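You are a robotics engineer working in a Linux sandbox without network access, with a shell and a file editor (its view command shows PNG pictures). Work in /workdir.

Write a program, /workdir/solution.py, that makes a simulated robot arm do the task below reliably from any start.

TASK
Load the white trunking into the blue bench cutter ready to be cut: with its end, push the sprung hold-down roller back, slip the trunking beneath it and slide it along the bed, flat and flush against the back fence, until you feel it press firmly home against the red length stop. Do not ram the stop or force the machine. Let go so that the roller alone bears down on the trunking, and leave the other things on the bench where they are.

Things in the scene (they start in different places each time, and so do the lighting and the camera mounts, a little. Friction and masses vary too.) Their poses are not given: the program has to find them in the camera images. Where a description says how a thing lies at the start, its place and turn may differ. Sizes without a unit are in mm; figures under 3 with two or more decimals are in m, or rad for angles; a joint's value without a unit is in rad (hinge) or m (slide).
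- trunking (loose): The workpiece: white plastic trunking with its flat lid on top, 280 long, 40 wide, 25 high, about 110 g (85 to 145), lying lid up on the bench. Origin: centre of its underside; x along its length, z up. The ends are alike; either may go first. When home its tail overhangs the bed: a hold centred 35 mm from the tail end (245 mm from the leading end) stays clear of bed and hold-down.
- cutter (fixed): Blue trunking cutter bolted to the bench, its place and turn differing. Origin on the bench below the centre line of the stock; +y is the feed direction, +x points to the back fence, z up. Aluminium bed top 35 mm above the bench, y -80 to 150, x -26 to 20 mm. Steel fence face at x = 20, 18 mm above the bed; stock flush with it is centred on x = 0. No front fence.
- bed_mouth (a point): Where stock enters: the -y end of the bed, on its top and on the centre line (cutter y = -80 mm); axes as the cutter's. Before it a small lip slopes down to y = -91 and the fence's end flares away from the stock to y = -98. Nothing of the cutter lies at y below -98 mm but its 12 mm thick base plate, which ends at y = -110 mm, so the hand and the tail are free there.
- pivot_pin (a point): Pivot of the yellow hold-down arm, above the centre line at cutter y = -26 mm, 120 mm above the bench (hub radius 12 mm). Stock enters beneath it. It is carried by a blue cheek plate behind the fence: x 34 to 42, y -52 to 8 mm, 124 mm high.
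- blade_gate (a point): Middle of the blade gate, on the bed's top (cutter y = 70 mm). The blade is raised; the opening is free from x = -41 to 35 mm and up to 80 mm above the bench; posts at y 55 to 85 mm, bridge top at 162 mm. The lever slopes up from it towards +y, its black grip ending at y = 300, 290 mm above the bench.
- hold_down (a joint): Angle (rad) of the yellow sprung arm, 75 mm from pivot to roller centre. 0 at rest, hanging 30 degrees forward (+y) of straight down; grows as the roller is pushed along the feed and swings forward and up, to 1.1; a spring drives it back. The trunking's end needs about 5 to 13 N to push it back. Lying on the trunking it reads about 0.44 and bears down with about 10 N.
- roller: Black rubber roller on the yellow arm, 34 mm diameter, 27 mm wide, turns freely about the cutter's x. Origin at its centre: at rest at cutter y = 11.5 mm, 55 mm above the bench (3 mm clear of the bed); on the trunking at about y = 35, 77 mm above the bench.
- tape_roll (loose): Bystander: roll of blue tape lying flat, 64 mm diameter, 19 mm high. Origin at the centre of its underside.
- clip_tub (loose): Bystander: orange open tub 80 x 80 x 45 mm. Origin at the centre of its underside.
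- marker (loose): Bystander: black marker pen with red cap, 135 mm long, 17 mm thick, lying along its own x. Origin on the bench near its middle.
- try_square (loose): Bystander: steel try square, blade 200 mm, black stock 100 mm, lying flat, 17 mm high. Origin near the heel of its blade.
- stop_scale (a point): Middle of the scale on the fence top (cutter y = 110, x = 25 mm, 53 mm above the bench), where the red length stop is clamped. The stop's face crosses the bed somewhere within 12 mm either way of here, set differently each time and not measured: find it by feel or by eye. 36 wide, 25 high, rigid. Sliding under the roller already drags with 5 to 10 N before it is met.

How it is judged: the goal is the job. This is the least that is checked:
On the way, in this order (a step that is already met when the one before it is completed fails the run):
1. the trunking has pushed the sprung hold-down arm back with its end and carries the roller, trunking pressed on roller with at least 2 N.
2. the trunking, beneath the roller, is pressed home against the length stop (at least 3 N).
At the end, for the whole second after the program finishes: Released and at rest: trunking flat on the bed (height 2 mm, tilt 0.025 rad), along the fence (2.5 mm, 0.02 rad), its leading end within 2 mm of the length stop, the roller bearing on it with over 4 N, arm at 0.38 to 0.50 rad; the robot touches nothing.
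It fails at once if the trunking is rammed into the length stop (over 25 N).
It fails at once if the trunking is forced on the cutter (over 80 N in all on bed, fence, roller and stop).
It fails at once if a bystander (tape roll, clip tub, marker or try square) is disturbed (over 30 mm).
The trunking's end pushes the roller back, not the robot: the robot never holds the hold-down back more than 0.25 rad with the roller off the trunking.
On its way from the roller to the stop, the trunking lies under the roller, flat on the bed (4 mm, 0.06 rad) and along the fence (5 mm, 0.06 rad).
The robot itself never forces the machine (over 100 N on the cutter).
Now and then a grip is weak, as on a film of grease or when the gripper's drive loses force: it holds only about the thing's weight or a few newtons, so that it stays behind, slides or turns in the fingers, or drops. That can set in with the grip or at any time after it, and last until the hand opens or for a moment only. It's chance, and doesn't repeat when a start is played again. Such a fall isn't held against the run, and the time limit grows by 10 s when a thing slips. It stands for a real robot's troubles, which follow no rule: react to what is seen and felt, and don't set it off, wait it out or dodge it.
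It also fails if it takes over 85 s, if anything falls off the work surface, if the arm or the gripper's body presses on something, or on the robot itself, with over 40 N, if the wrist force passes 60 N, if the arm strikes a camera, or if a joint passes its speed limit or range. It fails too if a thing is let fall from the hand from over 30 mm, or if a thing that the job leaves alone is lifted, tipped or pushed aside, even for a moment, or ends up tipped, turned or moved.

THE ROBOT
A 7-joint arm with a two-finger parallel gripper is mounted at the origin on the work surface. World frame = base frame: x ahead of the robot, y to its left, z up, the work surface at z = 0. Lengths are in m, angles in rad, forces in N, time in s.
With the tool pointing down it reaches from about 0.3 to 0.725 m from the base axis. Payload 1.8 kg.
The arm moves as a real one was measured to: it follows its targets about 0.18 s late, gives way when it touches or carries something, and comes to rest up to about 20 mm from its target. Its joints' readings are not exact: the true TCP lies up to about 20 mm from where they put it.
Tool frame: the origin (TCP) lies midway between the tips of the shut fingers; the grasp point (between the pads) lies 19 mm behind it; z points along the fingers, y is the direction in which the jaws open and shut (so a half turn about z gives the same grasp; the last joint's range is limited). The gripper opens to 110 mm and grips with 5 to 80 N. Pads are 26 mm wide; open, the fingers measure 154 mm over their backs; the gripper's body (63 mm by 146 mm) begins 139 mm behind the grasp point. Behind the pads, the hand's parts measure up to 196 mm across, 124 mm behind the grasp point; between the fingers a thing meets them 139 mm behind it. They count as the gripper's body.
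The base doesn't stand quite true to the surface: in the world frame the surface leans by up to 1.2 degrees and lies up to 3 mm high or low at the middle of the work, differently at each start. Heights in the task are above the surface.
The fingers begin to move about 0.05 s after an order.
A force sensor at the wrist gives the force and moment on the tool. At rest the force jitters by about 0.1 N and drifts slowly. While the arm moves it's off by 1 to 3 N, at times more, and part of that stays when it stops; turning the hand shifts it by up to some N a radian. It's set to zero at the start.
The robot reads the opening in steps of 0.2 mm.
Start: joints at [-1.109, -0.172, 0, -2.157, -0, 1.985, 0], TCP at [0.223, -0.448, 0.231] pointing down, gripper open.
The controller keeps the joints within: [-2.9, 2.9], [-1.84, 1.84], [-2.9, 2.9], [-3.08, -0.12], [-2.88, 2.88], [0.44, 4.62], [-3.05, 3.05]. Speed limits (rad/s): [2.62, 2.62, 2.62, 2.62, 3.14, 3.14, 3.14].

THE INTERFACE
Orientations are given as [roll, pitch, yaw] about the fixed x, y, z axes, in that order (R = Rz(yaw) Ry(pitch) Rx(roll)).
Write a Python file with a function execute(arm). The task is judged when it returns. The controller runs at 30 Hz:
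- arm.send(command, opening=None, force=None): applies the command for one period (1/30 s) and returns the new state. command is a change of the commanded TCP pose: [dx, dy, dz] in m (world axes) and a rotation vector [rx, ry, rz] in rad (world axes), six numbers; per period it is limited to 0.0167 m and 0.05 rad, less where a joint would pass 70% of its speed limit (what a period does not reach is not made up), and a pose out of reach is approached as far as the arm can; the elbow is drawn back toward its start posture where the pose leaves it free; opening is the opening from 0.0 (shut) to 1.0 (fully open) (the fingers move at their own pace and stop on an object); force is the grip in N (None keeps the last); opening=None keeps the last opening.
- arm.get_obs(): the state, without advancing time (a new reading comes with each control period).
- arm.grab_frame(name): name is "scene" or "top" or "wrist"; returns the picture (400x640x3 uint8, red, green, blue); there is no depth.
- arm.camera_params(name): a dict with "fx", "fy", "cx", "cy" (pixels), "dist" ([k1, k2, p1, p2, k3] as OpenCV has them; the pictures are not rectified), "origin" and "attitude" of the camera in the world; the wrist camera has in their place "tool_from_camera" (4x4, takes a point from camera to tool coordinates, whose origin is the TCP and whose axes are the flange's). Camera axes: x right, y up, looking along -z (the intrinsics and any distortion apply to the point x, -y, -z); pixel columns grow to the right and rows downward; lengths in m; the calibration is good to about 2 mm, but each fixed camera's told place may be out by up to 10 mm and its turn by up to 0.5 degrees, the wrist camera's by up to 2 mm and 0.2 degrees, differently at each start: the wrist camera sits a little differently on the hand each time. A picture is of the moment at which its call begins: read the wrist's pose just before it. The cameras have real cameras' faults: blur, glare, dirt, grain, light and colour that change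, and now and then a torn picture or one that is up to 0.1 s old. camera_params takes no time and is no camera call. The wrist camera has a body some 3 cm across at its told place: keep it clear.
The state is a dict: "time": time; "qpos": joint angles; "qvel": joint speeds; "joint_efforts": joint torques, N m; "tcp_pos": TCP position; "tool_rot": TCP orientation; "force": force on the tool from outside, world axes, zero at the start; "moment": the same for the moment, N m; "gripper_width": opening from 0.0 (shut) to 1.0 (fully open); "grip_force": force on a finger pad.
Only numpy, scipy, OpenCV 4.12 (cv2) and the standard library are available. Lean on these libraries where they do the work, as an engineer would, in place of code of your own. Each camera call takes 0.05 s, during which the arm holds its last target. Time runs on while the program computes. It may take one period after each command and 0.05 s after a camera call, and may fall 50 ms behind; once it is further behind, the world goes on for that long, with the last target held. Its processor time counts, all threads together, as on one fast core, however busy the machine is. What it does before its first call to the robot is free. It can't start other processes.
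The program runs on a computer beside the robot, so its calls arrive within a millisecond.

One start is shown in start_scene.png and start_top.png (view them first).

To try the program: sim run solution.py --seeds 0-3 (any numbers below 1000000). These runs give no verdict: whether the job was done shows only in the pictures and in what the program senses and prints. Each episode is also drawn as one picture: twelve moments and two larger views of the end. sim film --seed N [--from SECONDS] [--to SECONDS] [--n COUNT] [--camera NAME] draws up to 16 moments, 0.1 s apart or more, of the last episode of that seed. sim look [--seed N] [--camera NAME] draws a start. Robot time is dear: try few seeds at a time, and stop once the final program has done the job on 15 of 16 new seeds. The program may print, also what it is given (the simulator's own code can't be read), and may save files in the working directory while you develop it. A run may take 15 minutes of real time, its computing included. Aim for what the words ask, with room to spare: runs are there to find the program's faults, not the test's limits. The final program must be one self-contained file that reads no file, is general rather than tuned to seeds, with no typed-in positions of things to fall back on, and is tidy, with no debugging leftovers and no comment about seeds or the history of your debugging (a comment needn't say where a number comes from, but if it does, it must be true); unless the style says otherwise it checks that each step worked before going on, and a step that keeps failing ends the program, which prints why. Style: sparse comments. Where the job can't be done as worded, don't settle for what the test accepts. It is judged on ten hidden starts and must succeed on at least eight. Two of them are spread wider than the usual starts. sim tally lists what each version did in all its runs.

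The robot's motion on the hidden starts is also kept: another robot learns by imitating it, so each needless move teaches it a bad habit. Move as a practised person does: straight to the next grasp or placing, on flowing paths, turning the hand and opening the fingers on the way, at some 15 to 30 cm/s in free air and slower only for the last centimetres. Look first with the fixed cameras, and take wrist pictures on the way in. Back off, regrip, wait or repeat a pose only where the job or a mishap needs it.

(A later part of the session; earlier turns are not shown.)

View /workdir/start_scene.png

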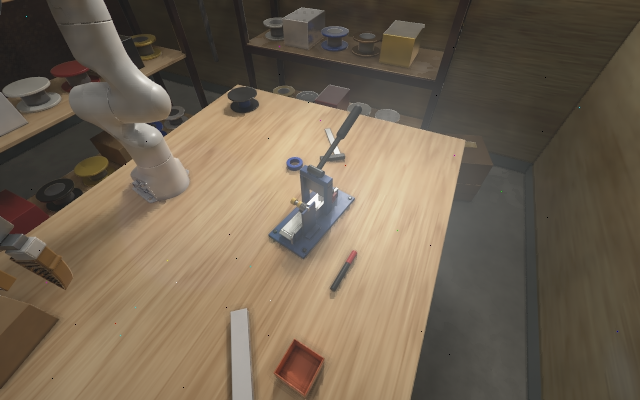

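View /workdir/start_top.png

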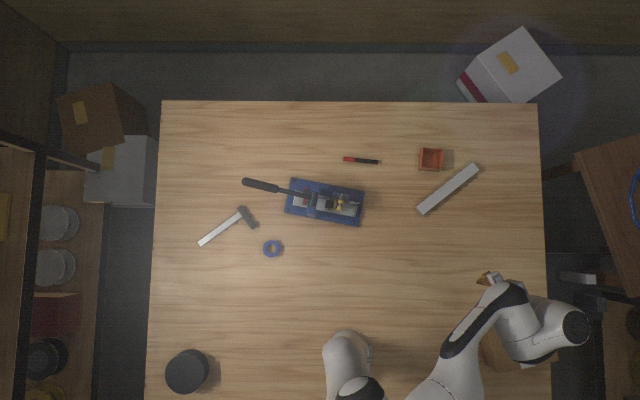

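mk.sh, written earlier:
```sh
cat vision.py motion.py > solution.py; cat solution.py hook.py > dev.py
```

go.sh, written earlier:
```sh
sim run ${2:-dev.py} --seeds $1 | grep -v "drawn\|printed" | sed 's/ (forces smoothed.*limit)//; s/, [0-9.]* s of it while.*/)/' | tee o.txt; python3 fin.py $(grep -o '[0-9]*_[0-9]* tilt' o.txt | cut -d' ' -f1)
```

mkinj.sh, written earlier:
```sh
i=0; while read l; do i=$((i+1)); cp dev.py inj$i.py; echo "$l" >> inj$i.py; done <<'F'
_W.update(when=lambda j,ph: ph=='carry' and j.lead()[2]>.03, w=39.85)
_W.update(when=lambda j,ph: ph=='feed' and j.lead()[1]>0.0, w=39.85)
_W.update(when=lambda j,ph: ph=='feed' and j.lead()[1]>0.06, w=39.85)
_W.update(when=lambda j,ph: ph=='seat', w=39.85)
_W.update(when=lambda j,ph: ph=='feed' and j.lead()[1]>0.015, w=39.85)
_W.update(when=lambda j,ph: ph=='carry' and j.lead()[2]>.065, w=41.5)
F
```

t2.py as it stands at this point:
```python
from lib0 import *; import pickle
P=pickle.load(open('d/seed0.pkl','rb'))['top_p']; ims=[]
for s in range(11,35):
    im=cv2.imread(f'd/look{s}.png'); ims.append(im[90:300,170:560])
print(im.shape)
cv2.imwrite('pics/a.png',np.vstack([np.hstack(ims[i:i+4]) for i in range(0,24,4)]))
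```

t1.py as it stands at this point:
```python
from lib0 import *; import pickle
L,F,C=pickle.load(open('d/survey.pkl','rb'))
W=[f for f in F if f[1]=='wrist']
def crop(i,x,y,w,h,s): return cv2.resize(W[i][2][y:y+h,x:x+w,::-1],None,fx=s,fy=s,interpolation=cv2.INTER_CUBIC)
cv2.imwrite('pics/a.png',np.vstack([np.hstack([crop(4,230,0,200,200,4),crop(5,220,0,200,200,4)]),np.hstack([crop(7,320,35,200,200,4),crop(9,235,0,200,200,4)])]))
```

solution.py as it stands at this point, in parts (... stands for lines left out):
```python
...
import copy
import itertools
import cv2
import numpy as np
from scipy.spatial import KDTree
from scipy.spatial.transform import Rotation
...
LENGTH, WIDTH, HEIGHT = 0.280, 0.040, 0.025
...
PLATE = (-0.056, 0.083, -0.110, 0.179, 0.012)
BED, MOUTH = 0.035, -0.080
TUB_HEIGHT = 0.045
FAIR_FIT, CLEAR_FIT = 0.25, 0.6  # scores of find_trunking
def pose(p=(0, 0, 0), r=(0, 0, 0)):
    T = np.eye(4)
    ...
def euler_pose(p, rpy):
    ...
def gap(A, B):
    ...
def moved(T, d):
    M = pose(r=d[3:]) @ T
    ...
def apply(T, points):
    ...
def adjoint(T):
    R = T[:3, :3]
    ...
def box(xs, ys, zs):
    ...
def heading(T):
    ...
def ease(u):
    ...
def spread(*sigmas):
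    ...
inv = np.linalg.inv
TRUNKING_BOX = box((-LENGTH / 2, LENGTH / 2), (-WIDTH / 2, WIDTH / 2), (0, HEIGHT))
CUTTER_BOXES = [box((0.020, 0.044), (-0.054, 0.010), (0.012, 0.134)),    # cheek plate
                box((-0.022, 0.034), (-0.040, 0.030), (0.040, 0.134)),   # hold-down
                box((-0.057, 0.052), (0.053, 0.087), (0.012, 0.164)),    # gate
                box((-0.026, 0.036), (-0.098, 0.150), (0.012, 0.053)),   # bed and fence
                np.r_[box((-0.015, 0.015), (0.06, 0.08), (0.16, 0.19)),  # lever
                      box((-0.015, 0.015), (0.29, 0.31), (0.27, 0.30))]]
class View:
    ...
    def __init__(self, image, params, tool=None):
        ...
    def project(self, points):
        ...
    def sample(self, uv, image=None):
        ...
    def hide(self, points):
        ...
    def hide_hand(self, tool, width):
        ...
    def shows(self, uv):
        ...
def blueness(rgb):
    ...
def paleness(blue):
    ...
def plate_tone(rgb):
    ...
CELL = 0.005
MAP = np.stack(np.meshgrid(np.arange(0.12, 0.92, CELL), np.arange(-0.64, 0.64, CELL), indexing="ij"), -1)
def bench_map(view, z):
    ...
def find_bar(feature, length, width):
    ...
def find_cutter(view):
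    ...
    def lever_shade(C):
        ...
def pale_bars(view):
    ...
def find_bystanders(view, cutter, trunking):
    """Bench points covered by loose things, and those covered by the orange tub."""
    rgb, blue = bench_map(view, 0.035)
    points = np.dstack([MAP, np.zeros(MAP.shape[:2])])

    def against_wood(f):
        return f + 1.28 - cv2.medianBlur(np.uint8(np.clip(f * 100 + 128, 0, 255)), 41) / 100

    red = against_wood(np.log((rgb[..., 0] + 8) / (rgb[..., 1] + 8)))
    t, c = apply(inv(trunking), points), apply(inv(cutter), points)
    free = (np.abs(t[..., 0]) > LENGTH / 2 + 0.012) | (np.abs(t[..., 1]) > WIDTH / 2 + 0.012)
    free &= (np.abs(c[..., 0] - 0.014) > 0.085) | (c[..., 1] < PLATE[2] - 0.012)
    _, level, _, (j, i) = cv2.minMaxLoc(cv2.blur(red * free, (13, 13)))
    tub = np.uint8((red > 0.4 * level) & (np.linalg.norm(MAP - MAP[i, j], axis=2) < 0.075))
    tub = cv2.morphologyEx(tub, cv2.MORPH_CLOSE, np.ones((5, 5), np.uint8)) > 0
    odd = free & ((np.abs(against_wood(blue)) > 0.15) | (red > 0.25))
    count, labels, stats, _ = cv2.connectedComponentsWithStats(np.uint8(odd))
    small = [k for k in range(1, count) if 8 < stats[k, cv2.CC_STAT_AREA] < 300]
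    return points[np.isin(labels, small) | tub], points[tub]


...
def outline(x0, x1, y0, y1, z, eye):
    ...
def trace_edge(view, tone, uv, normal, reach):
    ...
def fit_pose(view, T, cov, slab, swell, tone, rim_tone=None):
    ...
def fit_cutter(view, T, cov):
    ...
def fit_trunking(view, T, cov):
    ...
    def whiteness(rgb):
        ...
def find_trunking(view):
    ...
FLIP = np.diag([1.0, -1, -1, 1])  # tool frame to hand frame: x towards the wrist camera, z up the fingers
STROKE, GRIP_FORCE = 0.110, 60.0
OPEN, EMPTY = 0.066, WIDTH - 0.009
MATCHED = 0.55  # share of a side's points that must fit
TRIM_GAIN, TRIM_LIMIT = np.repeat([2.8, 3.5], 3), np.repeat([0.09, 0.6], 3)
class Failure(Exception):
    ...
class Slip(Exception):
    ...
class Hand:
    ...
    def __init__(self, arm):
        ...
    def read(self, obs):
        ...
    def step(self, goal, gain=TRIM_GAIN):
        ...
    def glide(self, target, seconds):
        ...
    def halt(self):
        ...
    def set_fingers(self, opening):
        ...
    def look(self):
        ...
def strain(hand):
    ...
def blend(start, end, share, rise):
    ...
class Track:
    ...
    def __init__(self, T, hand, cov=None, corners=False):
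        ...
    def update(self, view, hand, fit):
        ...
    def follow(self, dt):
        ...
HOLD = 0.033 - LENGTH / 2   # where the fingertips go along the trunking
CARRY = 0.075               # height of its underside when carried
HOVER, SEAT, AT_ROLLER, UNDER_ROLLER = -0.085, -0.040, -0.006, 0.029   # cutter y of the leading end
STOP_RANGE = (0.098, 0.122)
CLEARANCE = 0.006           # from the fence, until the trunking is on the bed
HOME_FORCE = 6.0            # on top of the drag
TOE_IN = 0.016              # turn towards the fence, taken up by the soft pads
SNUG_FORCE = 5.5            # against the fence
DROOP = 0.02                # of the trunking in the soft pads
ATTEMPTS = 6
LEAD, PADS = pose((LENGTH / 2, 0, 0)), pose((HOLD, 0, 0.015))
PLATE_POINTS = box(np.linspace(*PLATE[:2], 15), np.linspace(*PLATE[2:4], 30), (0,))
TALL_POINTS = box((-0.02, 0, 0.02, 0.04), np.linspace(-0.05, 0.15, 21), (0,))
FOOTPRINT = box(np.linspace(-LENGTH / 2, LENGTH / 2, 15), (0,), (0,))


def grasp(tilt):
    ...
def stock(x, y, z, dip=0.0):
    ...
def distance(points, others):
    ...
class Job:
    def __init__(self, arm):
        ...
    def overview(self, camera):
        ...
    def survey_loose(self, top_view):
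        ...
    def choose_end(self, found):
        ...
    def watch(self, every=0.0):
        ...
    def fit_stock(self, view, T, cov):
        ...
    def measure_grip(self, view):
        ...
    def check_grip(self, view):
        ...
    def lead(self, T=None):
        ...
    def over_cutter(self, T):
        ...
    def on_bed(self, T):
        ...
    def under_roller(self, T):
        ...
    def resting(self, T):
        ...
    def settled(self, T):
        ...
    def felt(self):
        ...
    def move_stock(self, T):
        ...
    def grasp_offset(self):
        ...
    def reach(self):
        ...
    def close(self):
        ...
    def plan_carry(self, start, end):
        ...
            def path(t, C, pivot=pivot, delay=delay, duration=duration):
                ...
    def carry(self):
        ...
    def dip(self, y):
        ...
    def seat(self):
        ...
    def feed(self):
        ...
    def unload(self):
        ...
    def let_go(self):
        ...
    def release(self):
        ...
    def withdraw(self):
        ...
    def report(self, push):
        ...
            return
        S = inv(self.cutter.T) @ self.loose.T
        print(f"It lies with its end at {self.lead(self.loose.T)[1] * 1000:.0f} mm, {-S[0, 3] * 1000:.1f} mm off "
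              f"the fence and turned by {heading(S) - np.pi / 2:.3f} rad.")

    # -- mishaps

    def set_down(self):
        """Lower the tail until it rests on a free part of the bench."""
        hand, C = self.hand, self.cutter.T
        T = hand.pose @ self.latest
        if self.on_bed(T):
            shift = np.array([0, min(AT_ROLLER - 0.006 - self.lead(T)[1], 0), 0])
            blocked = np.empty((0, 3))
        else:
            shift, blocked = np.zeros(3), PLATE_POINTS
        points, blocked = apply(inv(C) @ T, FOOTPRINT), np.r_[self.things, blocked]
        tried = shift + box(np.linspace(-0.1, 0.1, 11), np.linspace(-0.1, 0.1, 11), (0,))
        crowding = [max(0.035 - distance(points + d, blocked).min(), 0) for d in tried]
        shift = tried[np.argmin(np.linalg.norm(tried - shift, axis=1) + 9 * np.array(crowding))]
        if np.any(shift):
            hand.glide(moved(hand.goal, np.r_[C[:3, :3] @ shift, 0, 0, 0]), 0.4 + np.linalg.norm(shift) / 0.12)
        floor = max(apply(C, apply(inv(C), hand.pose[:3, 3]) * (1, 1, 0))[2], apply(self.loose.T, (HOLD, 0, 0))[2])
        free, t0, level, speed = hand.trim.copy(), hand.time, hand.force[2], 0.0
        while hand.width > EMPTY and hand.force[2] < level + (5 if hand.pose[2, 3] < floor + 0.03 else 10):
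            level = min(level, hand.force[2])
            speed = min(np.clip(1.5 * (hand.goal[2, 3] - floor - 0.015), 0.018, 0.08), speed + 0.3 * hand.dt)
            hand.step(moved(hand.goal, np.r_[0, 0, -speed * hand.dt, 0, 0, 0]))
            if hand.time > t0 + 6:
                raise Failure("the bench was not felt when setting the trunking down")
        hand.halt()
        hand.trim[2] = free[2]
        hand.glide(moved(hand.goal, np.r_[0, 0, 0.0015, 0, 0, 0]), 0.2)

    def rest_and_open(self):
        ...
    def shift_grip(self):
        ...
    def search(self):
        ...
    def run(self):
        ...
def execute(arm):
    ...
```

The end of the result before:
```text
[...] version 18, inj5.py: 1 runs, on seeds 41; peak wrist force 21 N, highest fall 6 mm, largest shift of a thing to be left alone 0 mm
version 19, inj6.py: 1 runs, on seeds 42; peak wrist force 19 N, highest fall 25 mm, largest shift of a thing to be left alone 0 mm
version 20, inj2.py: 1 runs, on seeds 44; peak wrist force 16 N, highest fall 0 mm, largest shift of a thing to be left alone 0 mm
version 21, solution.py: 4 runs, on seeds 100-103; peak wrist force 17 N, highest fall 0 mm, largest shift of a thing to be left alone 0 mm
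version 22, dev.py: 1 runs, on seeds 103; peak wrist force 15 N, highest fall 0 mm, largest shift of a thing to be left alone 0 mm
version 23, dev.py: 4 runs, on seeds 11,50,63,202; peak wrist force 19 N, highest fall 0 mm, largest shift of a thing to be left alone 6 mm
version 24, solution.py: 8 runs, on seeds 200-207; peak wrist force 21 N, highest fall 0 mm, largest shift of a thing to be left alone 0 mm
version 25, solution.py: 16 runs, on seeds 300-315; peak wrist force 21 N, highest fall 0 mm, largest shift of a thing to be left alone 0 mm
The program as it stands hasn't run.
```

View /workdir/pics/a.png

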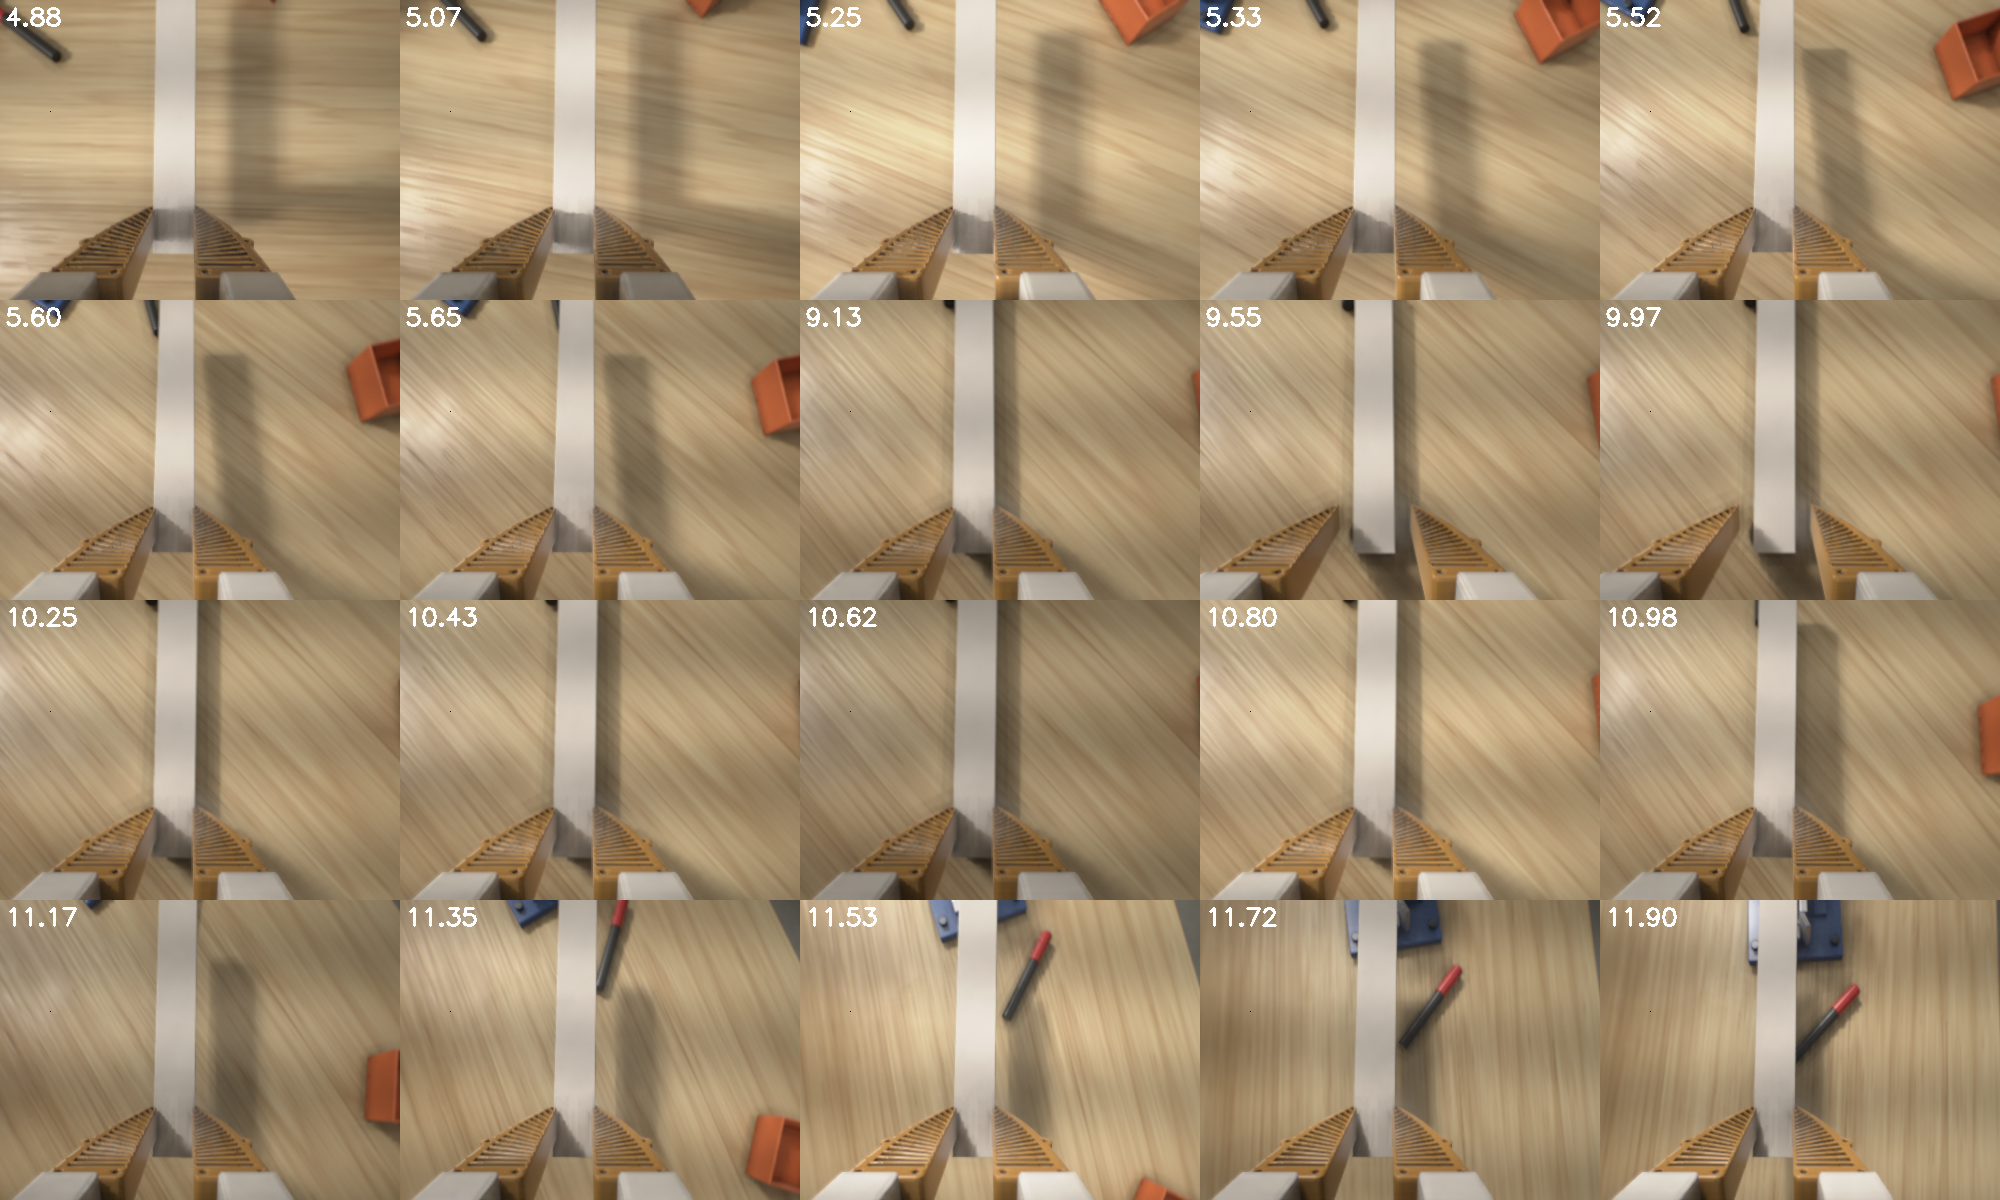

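```bash
cd /workdir && cat > th.py <<'E'
from solution import *; import pickle,dbg,glob
ims=[]; P0=pickle.load(open('d/seed0.pkl','rb'))['top_p']; V=[]
for f in sorted(glob.glob('d/run_*')):
    t,im,p,*_=pickle.load(open(f,'rb'))['V'][0]; V.append((f[6:13],View(cv2.imdecode(im,1),p)))
V+=[(str(s),View(cv2.imread(f'd/look{s}.png')[:,:,::-1].copy(),P0)) for s in range(35,71)]
for s,v in V:
    C=fit_cutter(v,find_cutter(v),spread(.006,.006,.002,.005,.005,.04))[0]; T=find_trunking(v)[1]; th,tub=find_bystanders(v,C,T)
    im=cv2.resize(v.image[:,:,::-1],None,fx=1.5,fy=1.5)
    for u in (v.project(th+(0,0,.01))*1.5).round().astype(int): im[min(u[1],599),min(u[0],959)]=(0,255,0)
    im=im[140:420,400:800].copy(); cv2.putText(im,s,(5,20),0,.6,(255,255,255),2); ims.append(im)
cv2.imwrite('pics/a.png',dbg.grid(ims,5))
E
python3 th.py
```

View /workdir/pics/a.png

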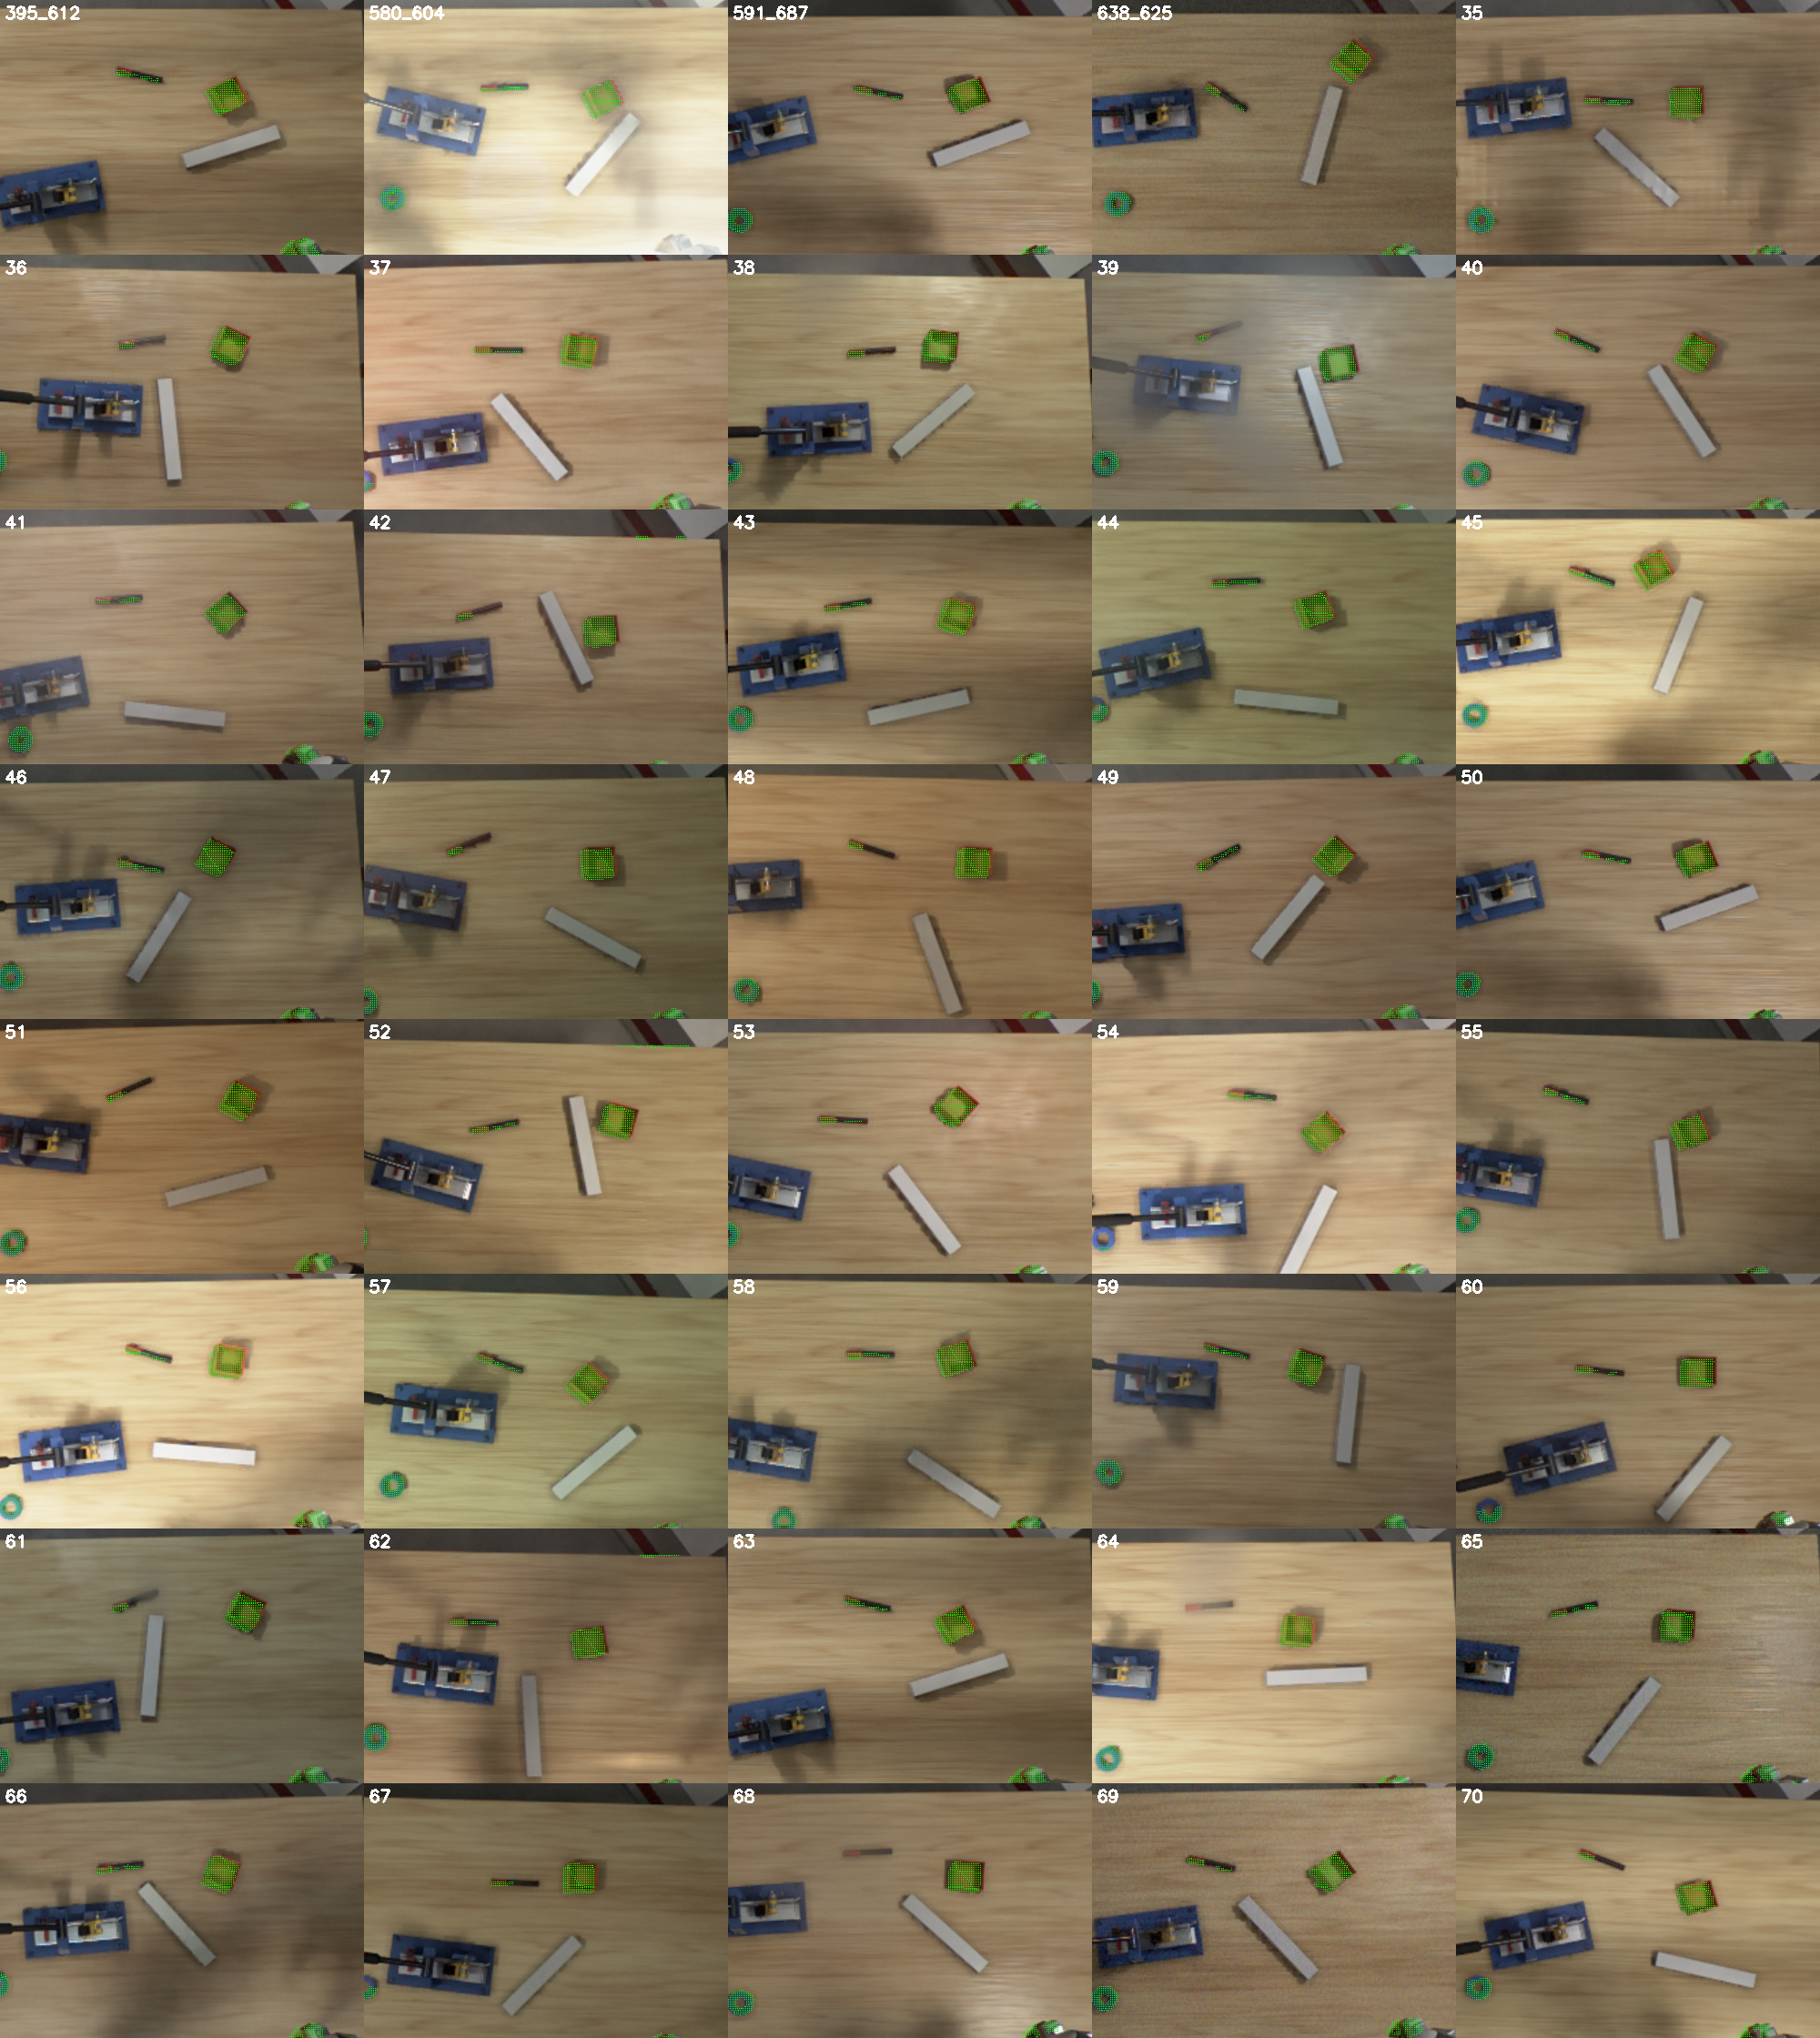

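```bash
cd /workdir && cp solution.py v25.py && python3 - <<'E'
s=open('vision.py').read()
def rep(a,b):
    global s
    assert s.count(a)==1,a
    s=s.replace(a,b)
rep('''    odd = free & ((np.abs(against_wood(blue)) > 0.15) | (red > 0.25))
''','''    dark = cv2.morphologyEx(np.log(rgb[..., 1] + 8), cv2.MORPH_BLACKHAT, np.ones((7, 7), np.uint8))
    unshaded = (np.abs(t[..., 0]) > LENGTH / 2 + 0.035) | (np.abs(t[..., 1]) > WIDTH / 2 + 0.035)
    odd = free & ((np.abs(against_wood(blue)) > 0.15) | (red > 0.25) | (dark > 0.2) & unshaded & ~tub)
''')
rep("count, labels, stats, _ = cv2.connectedComponentsWithStats(np.uint8(odd))","count, labels, stats, _ = cv2.connectedComponentsWithStats(np.uint8(odd & ~tub))")
rep("(dark > 0.2) & unshaded & ~tub)","(dark > 0.2) & unshaded)")
open('vision.py','w').write(s)
s=open('motion.py').read()
a=s.index("    def set_down"); b=s.index("        if np.any(shift):")
s=s[:a]+'''    def shift_to_rest(self, T):
        """The shortest move, in the cutter's frame, that takes pose T to where it has room to lie."""
        points = apply(inv(self.cutter.T) @ T, FOOTPRINT)
        if self.on_bed(T):
            back = np.array([0, min(AT_ROLLER - 0.006 - self.lead(T)[1], 0), 0])
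            if distance(points + back, self.things).min() > ROOM:
                return back
        steps = np.arange(-8, 1 if self.over_cutter(T) else 6) * 0.02
        tried = box(steps, steps, (0,))

        def crowding(others, room, share):
            gaps = distance(np.vstack(points + share * tried[:, None]), others).reshape(len(tried), -1)
            return np.maximum(room - gaps.min(1), 0)

        cost = crowding(self.things, ROOM, 1) + crowding(self.things, ROOM, 0.5) / 3 + crowding(PLATE_POINTS, 0.035, 1)
        return tried[np.argmin(np.linalg.norm(tried, axis=1) + 9 * cost)]

    def set_down(self):
        """Lower the tail until it rests on a free part of the bench."""
        hand, C = self.hand, self.cutter.T
        shift = self.shift_to_rest(hand.pose @ self.latest)
'''+s[b:]
rep("ATTEMPTS = 6\n","ROOM = 0.058                # from its centre line to other things, when it is set down\nATTEMPTS = 6\n")
open('motion.py','w').write(s)
E
sh mk.sh; awk 'length>120{print FNR": "length}' solution.py; python3 th.py; cp pics/a.png pics/b.png; python3 t7.py | cut -c1-45 > o_old.txt; python3 t10.py >/dev/null; python3 t7.py | cut -c1-45 | diff - o_old.txt
```

View /workdir/pics/b.png

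```text
Traceback (most recent call last):
  File "/workdir/t7.py", line 12, in <module>
    j.tilt=j.choose_end(); T=j.loose.T; g=grasp(j.tilt); j.held=inv(g)
           ~~~~~~~~~~~~^^
TypeError: Job.choose_end() missing 1 required positional argument: 'found'
Traceback (most recent call last):
  File "/workdir/t7.py", line 12, in <module>
    j.tilt=j.choose_end(); T=j.loose.T; g=grasp(j.tilt); j.held=inv(g)
           ~~~~~~~~~~~~^^
TypeError: Job.choose_end() missing 1 required positional argument: 'found'
```

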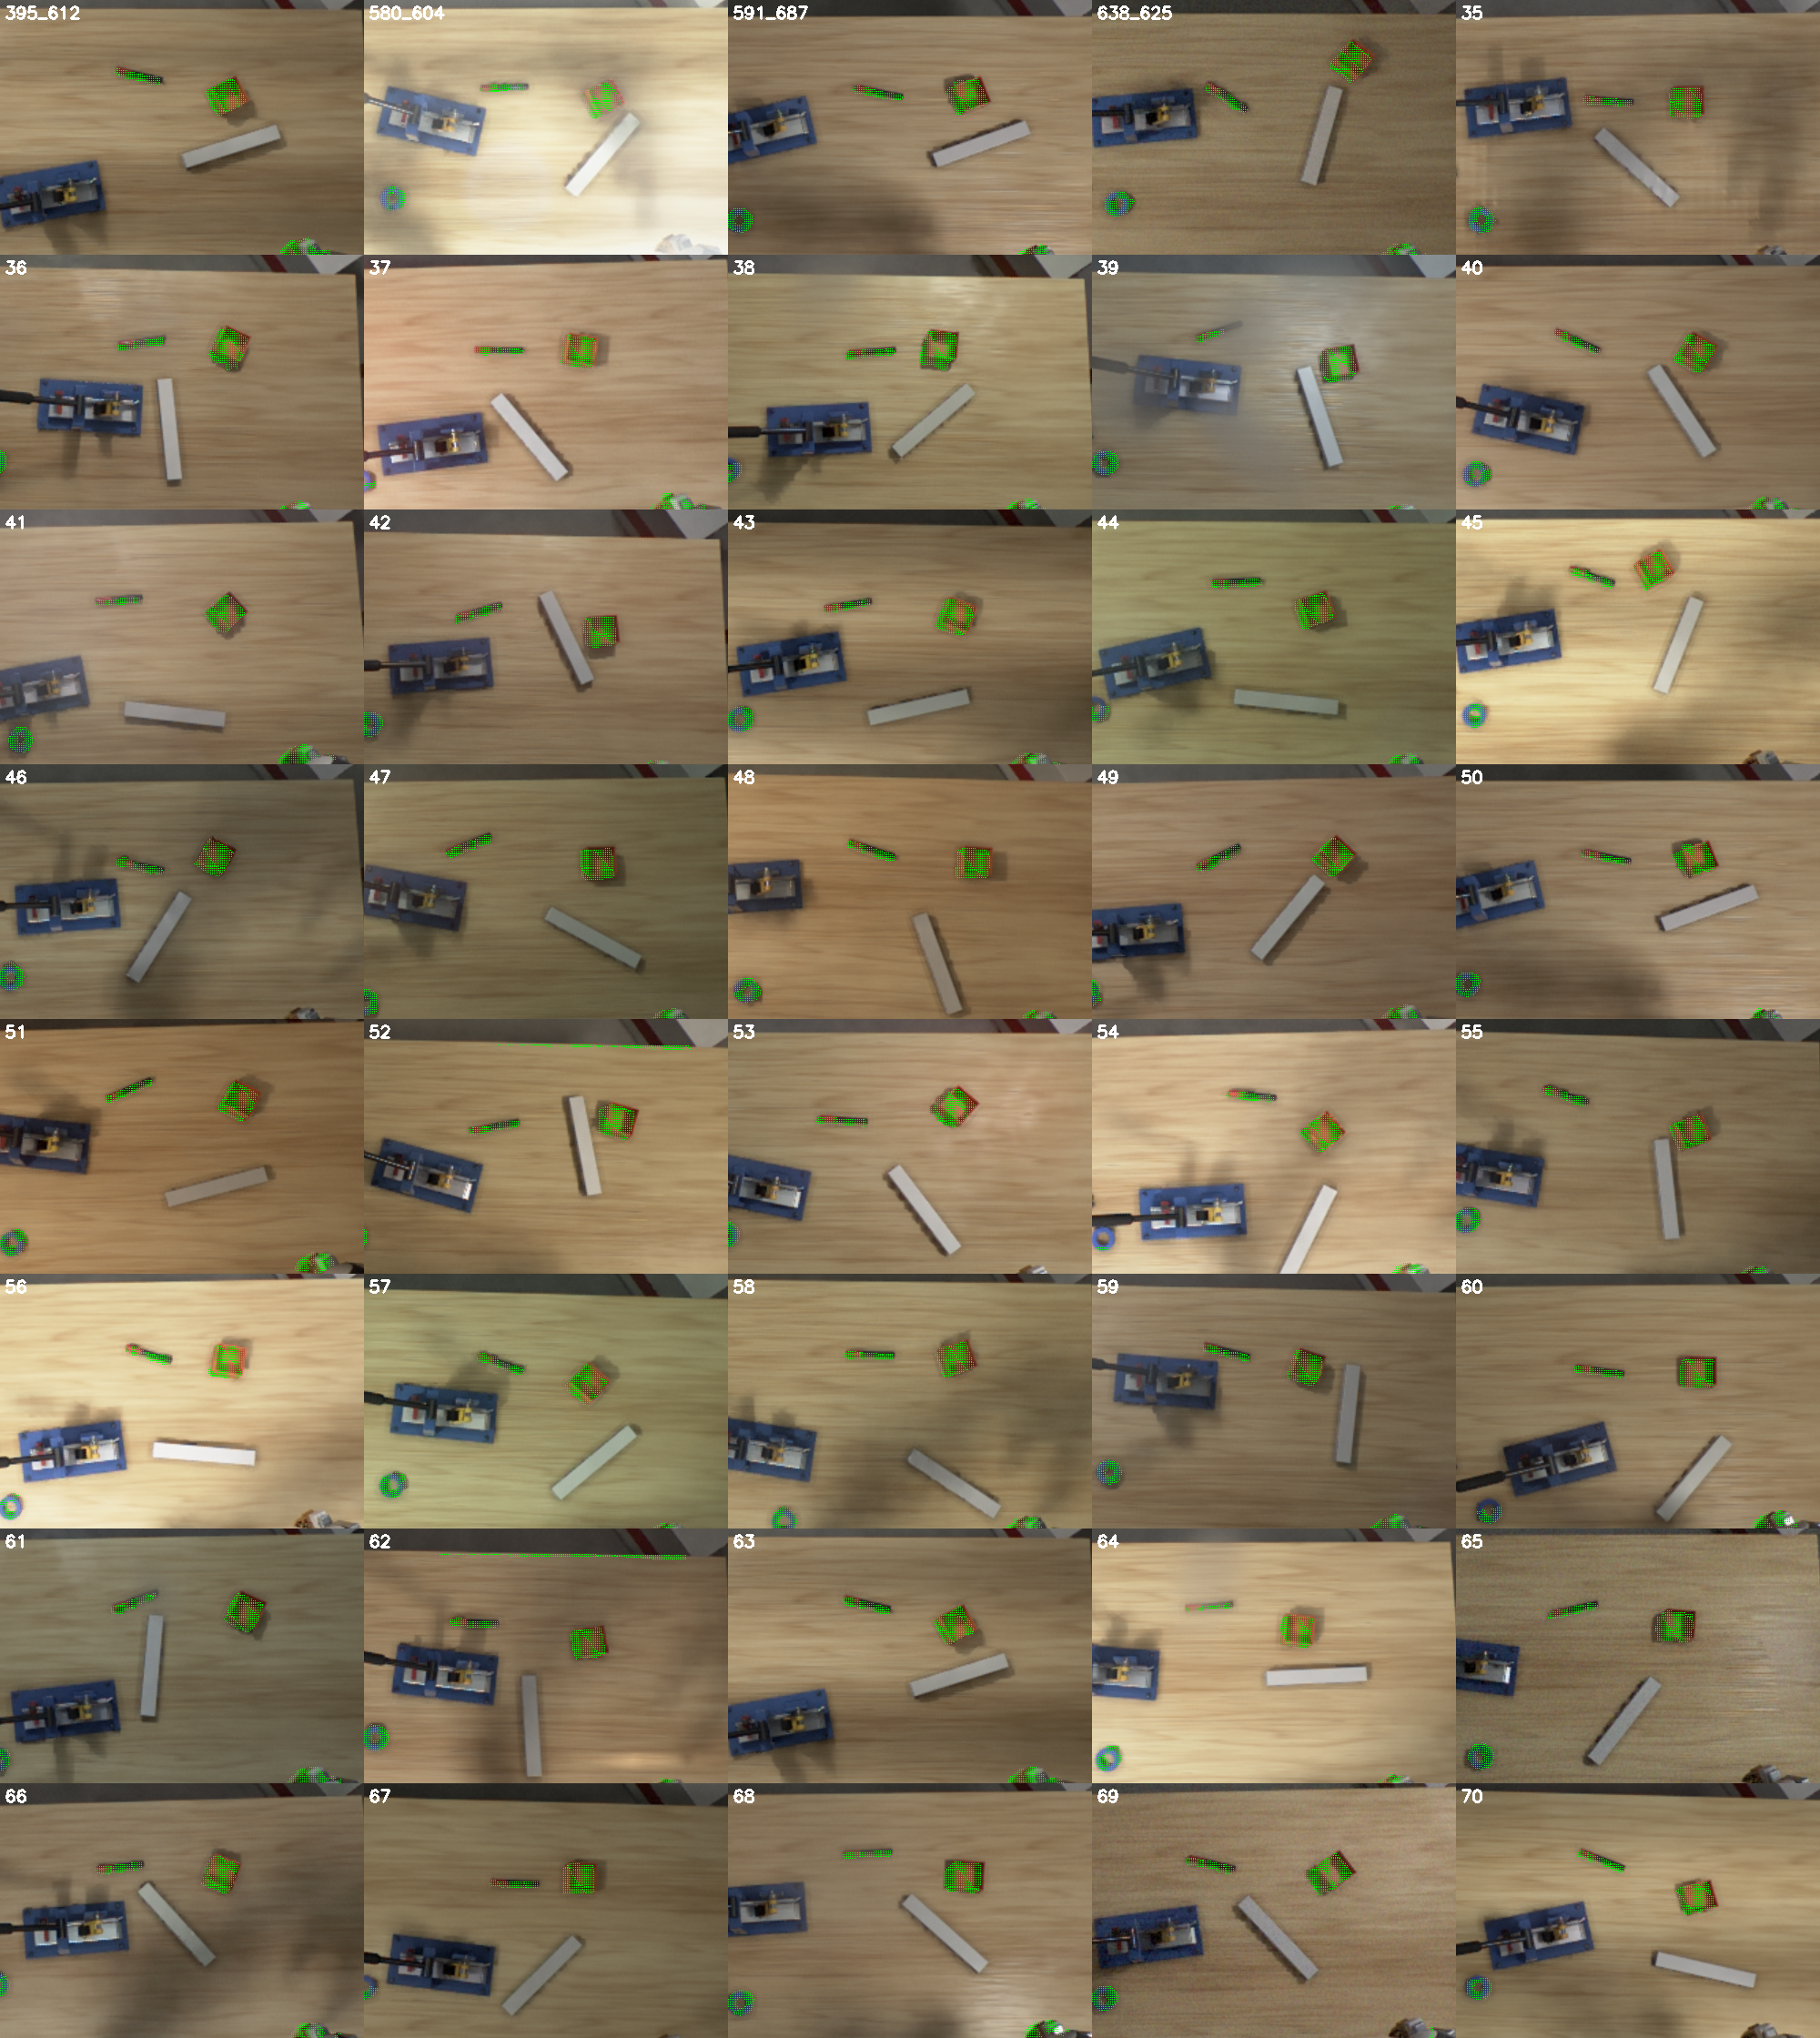

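```bash
cd /workdir && sed -i 's/j.tilt=j.choose_end(); T=j.loose.T;/T,j.tilt=j.choose_end(T);/' t7.py && python3 t7.py | cut -c1-45 | tail -36 | paste - - -; rm d/run_*
cp dev.py inj7.py; echo "_W.update(when=lambda j,ph: ph=='carry' and j.lead()[1]>-.31 and j.lead()[2]>.06, w=39.85,dur=.05)" >> inj7.py; sh go.sh 202 inj7.py; sh mkinj.sh; sh go.sh 35 inj2.py; sim tally | tail -3
```

```text
35 tilt 0.20 head  0.83 dur 2.1 piv -0.11  | 	36 tilt 0.20 head  0.09 dur 2.3 piv  0.06  | 	37 tilt 0.36 head  0.70 dur 2.1 piv -0.02  | 
38 tilt 0.20 head -0.87 dur 3.8 piv  0.06  | 	39 tilt 0.36 head  0.30 dur 1.9 piv -0.11  | 	40 tilt 0.36 head  0.57 dur 1.9 piv -0.11  | 
41 tilt 0.36 head  1.47 dur 1.3 piv -0.11  | 	42 tilt 0.36 head  0.43 dur 2.0 piv -0.02  | 	43 tilt 0.36 head  1.79 dur 1.3 piv -0.11  | 
44 tilt 0.36 head  1.47 dur 1.8 piv -0.11  | 	45 tilt 0.24 head -0.40 dur 3.3 piv  0.06  | 	46 tilt 0.16 head -0.57 dur 3.4 piv  0.14  | 
47 tilt 0.36 head  1.07 dur 1.7 piv -0.11  | 	48 tilt 0.36 head  0.34 dur 2.3 piv -0.11  | 	49 tilt 0.20 head -0.70 dur 3.6 piv  0.06  | 
50 tilt 0.36 head -1.22 dur 4.5 piv  0.14  | 	51 tilt 0.36 head  1.83 dur 1.8 piv -0.11  | 	52 tilt 0.36 head  0.16 dur 2.5 piv  0.06  | 
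53 tilt 0.36 head  0.64 dur 1.8 piv -0.11  | 	54 tilt 0.12 head -0.48 dur 3.2 piv -0.02  | 	55 tilt 0.28 head  0.09 dur 2.4 piv -0.11  | 
56 tilt 0.36 head  1.49 dur 1.3 piv -0.11  | 	57 tilt 0.20 head -0.88 dur 3.6 piv  0.14  | 	58 tilt 0.36 head  0.99 dur 1.9 piv -0.11  | 
59 tilt 0.36 head -0.13 dur 3.0 piv  0.14  | 	60 tilt 0.16 head -0.71 dur 3.8 piv -0.02  | 	61 tilt 0.20 head -0.10 dur 2.8 piv  0.06  | 
62 tilt 0.12 head  0.05 dur 2.3 piv  0.06  | 	63 tilt 0.12 head  1.88 dur 1.7 piv -0.11  | 	64 tilt 0.28 head  1.62 dur 2.1 piv -0.11  | 
65 tilt 0.12 head -0.67 dur 3.2 piv -0.11  | 	66 tilt 0.36 head  0.73 dur 2.0 piv -0.02  | 	67 tilt 0.16 head -0.79 dur 3.4 piv -0.02  | 
68 tilt 0.36 head  0.83 dur 2.0 piv -0.11  | 	69 tilt 0.36 head  0.75 dur 1.6 piv -0.11  | 	70 tilt 0.36 head  1.35 dur 2.1 piv -0.11  | 
seed 202: ran (24.13 s)
  peaks: {'wrist_N': 17.01, 'joint_speed': 0.49}
    inject at 5.46 [  20. -308.   85.]
    Gripping the trunking again: it moved in the fingers.
    The trunking was pressed home with 14 N.
    It lies with its end at 104 mm, -0.2 mm off the fence and turned by -0.003 rad.
    638_625 tilt 0.28 reach@0.3 close@3.0 carry@3.3 set_down@5.7 let_go@9.5 shift_grip@9.9 close@10.4 carry@10.7 seat@12.7 feed@14.0 unload@20.6 let_go@20.9 withdraw@21.3
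1 run
638_625 lead [ -0.3 104.2] mid x -0.2 yaw 1 | pressed y 104.4 push end 14.8 drag 8.6 padx [-0.1  0.6] padz [36.6 39.1] Fx -6.2 Fz -0.3..5.0 v90 23 T 22.1
seed 35: stopped at 34.18 s: the program stopped with an error, or used up its computing time (34.18 s)
  peaks: {'wrist_N': 16.28, 'joint_speed': 0.51}
    Traceback (most recent call last):
      File "/workdir/inj2.py", line 1014, in execute
        _p.dump(dict(L=_L,V=[(t,enc(v.image),v.params,v.T,v.smear,np.packbits(v.hidden),*r) for t,v,*r in _V],fin=fin,tub=j.tub),open(name,'wb'))
        ~~~~~~~^^^^^^^^^^^^^^^^^^^^^^^^^^^^^^^^^^^^^^^^^^^^^^^^^^^^^^^^^^^^^^^^^^^^^^^^^^^^^^^^^^^^^^^^^^^^^^^^^^^^^^^^^^^^^^^^^^^^^^^^^^^^^^^^^^
    OSError: [Errno 27] File too large
    inject at 10.07 [ 2.  1. 34.]
    Gripping the trunking again: it moved in the fingers.
    Gripping the trunking again: it moved in the fingers.
    The trunking was pressed home with 15 N.
    It lies with its end at 101 mm, -1.1 mm off the fence and turned by -0.007 rad.
1 run
version 26, inj7.py: 1 runs, on seeds 202; peak wrist force 17 N, highest fall 0 mm, largest shift of a thing to be left alone 2 mm
version 27, inj2.py: 1 runs, on seeds 35; peak wrist force 16 N, highest fall 0 mm, largest shift of a thing to be left alone 38 mm
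The program as it stands hasn't run.
Traceback (most recent call last):
  File "/workdir/fin.py", line 18, in <module>
    cv2.imwrite('pics/a.png',dbg.grid(ims,min(len(ims),4)))
                             ~~~~~~~~^^^^^^^^^^^^^^^^^^^^^
  File "/workdir/dbg.py", line 11, in grid
    ims=list(ims)+[ims[0]*0]*(-len(ims)%c); return np.vstack([np.hstack(ims[i:i+c]) for i in range(0,len(ims),c)])
                   ~~~^^^
IndexError: list index out of range
```

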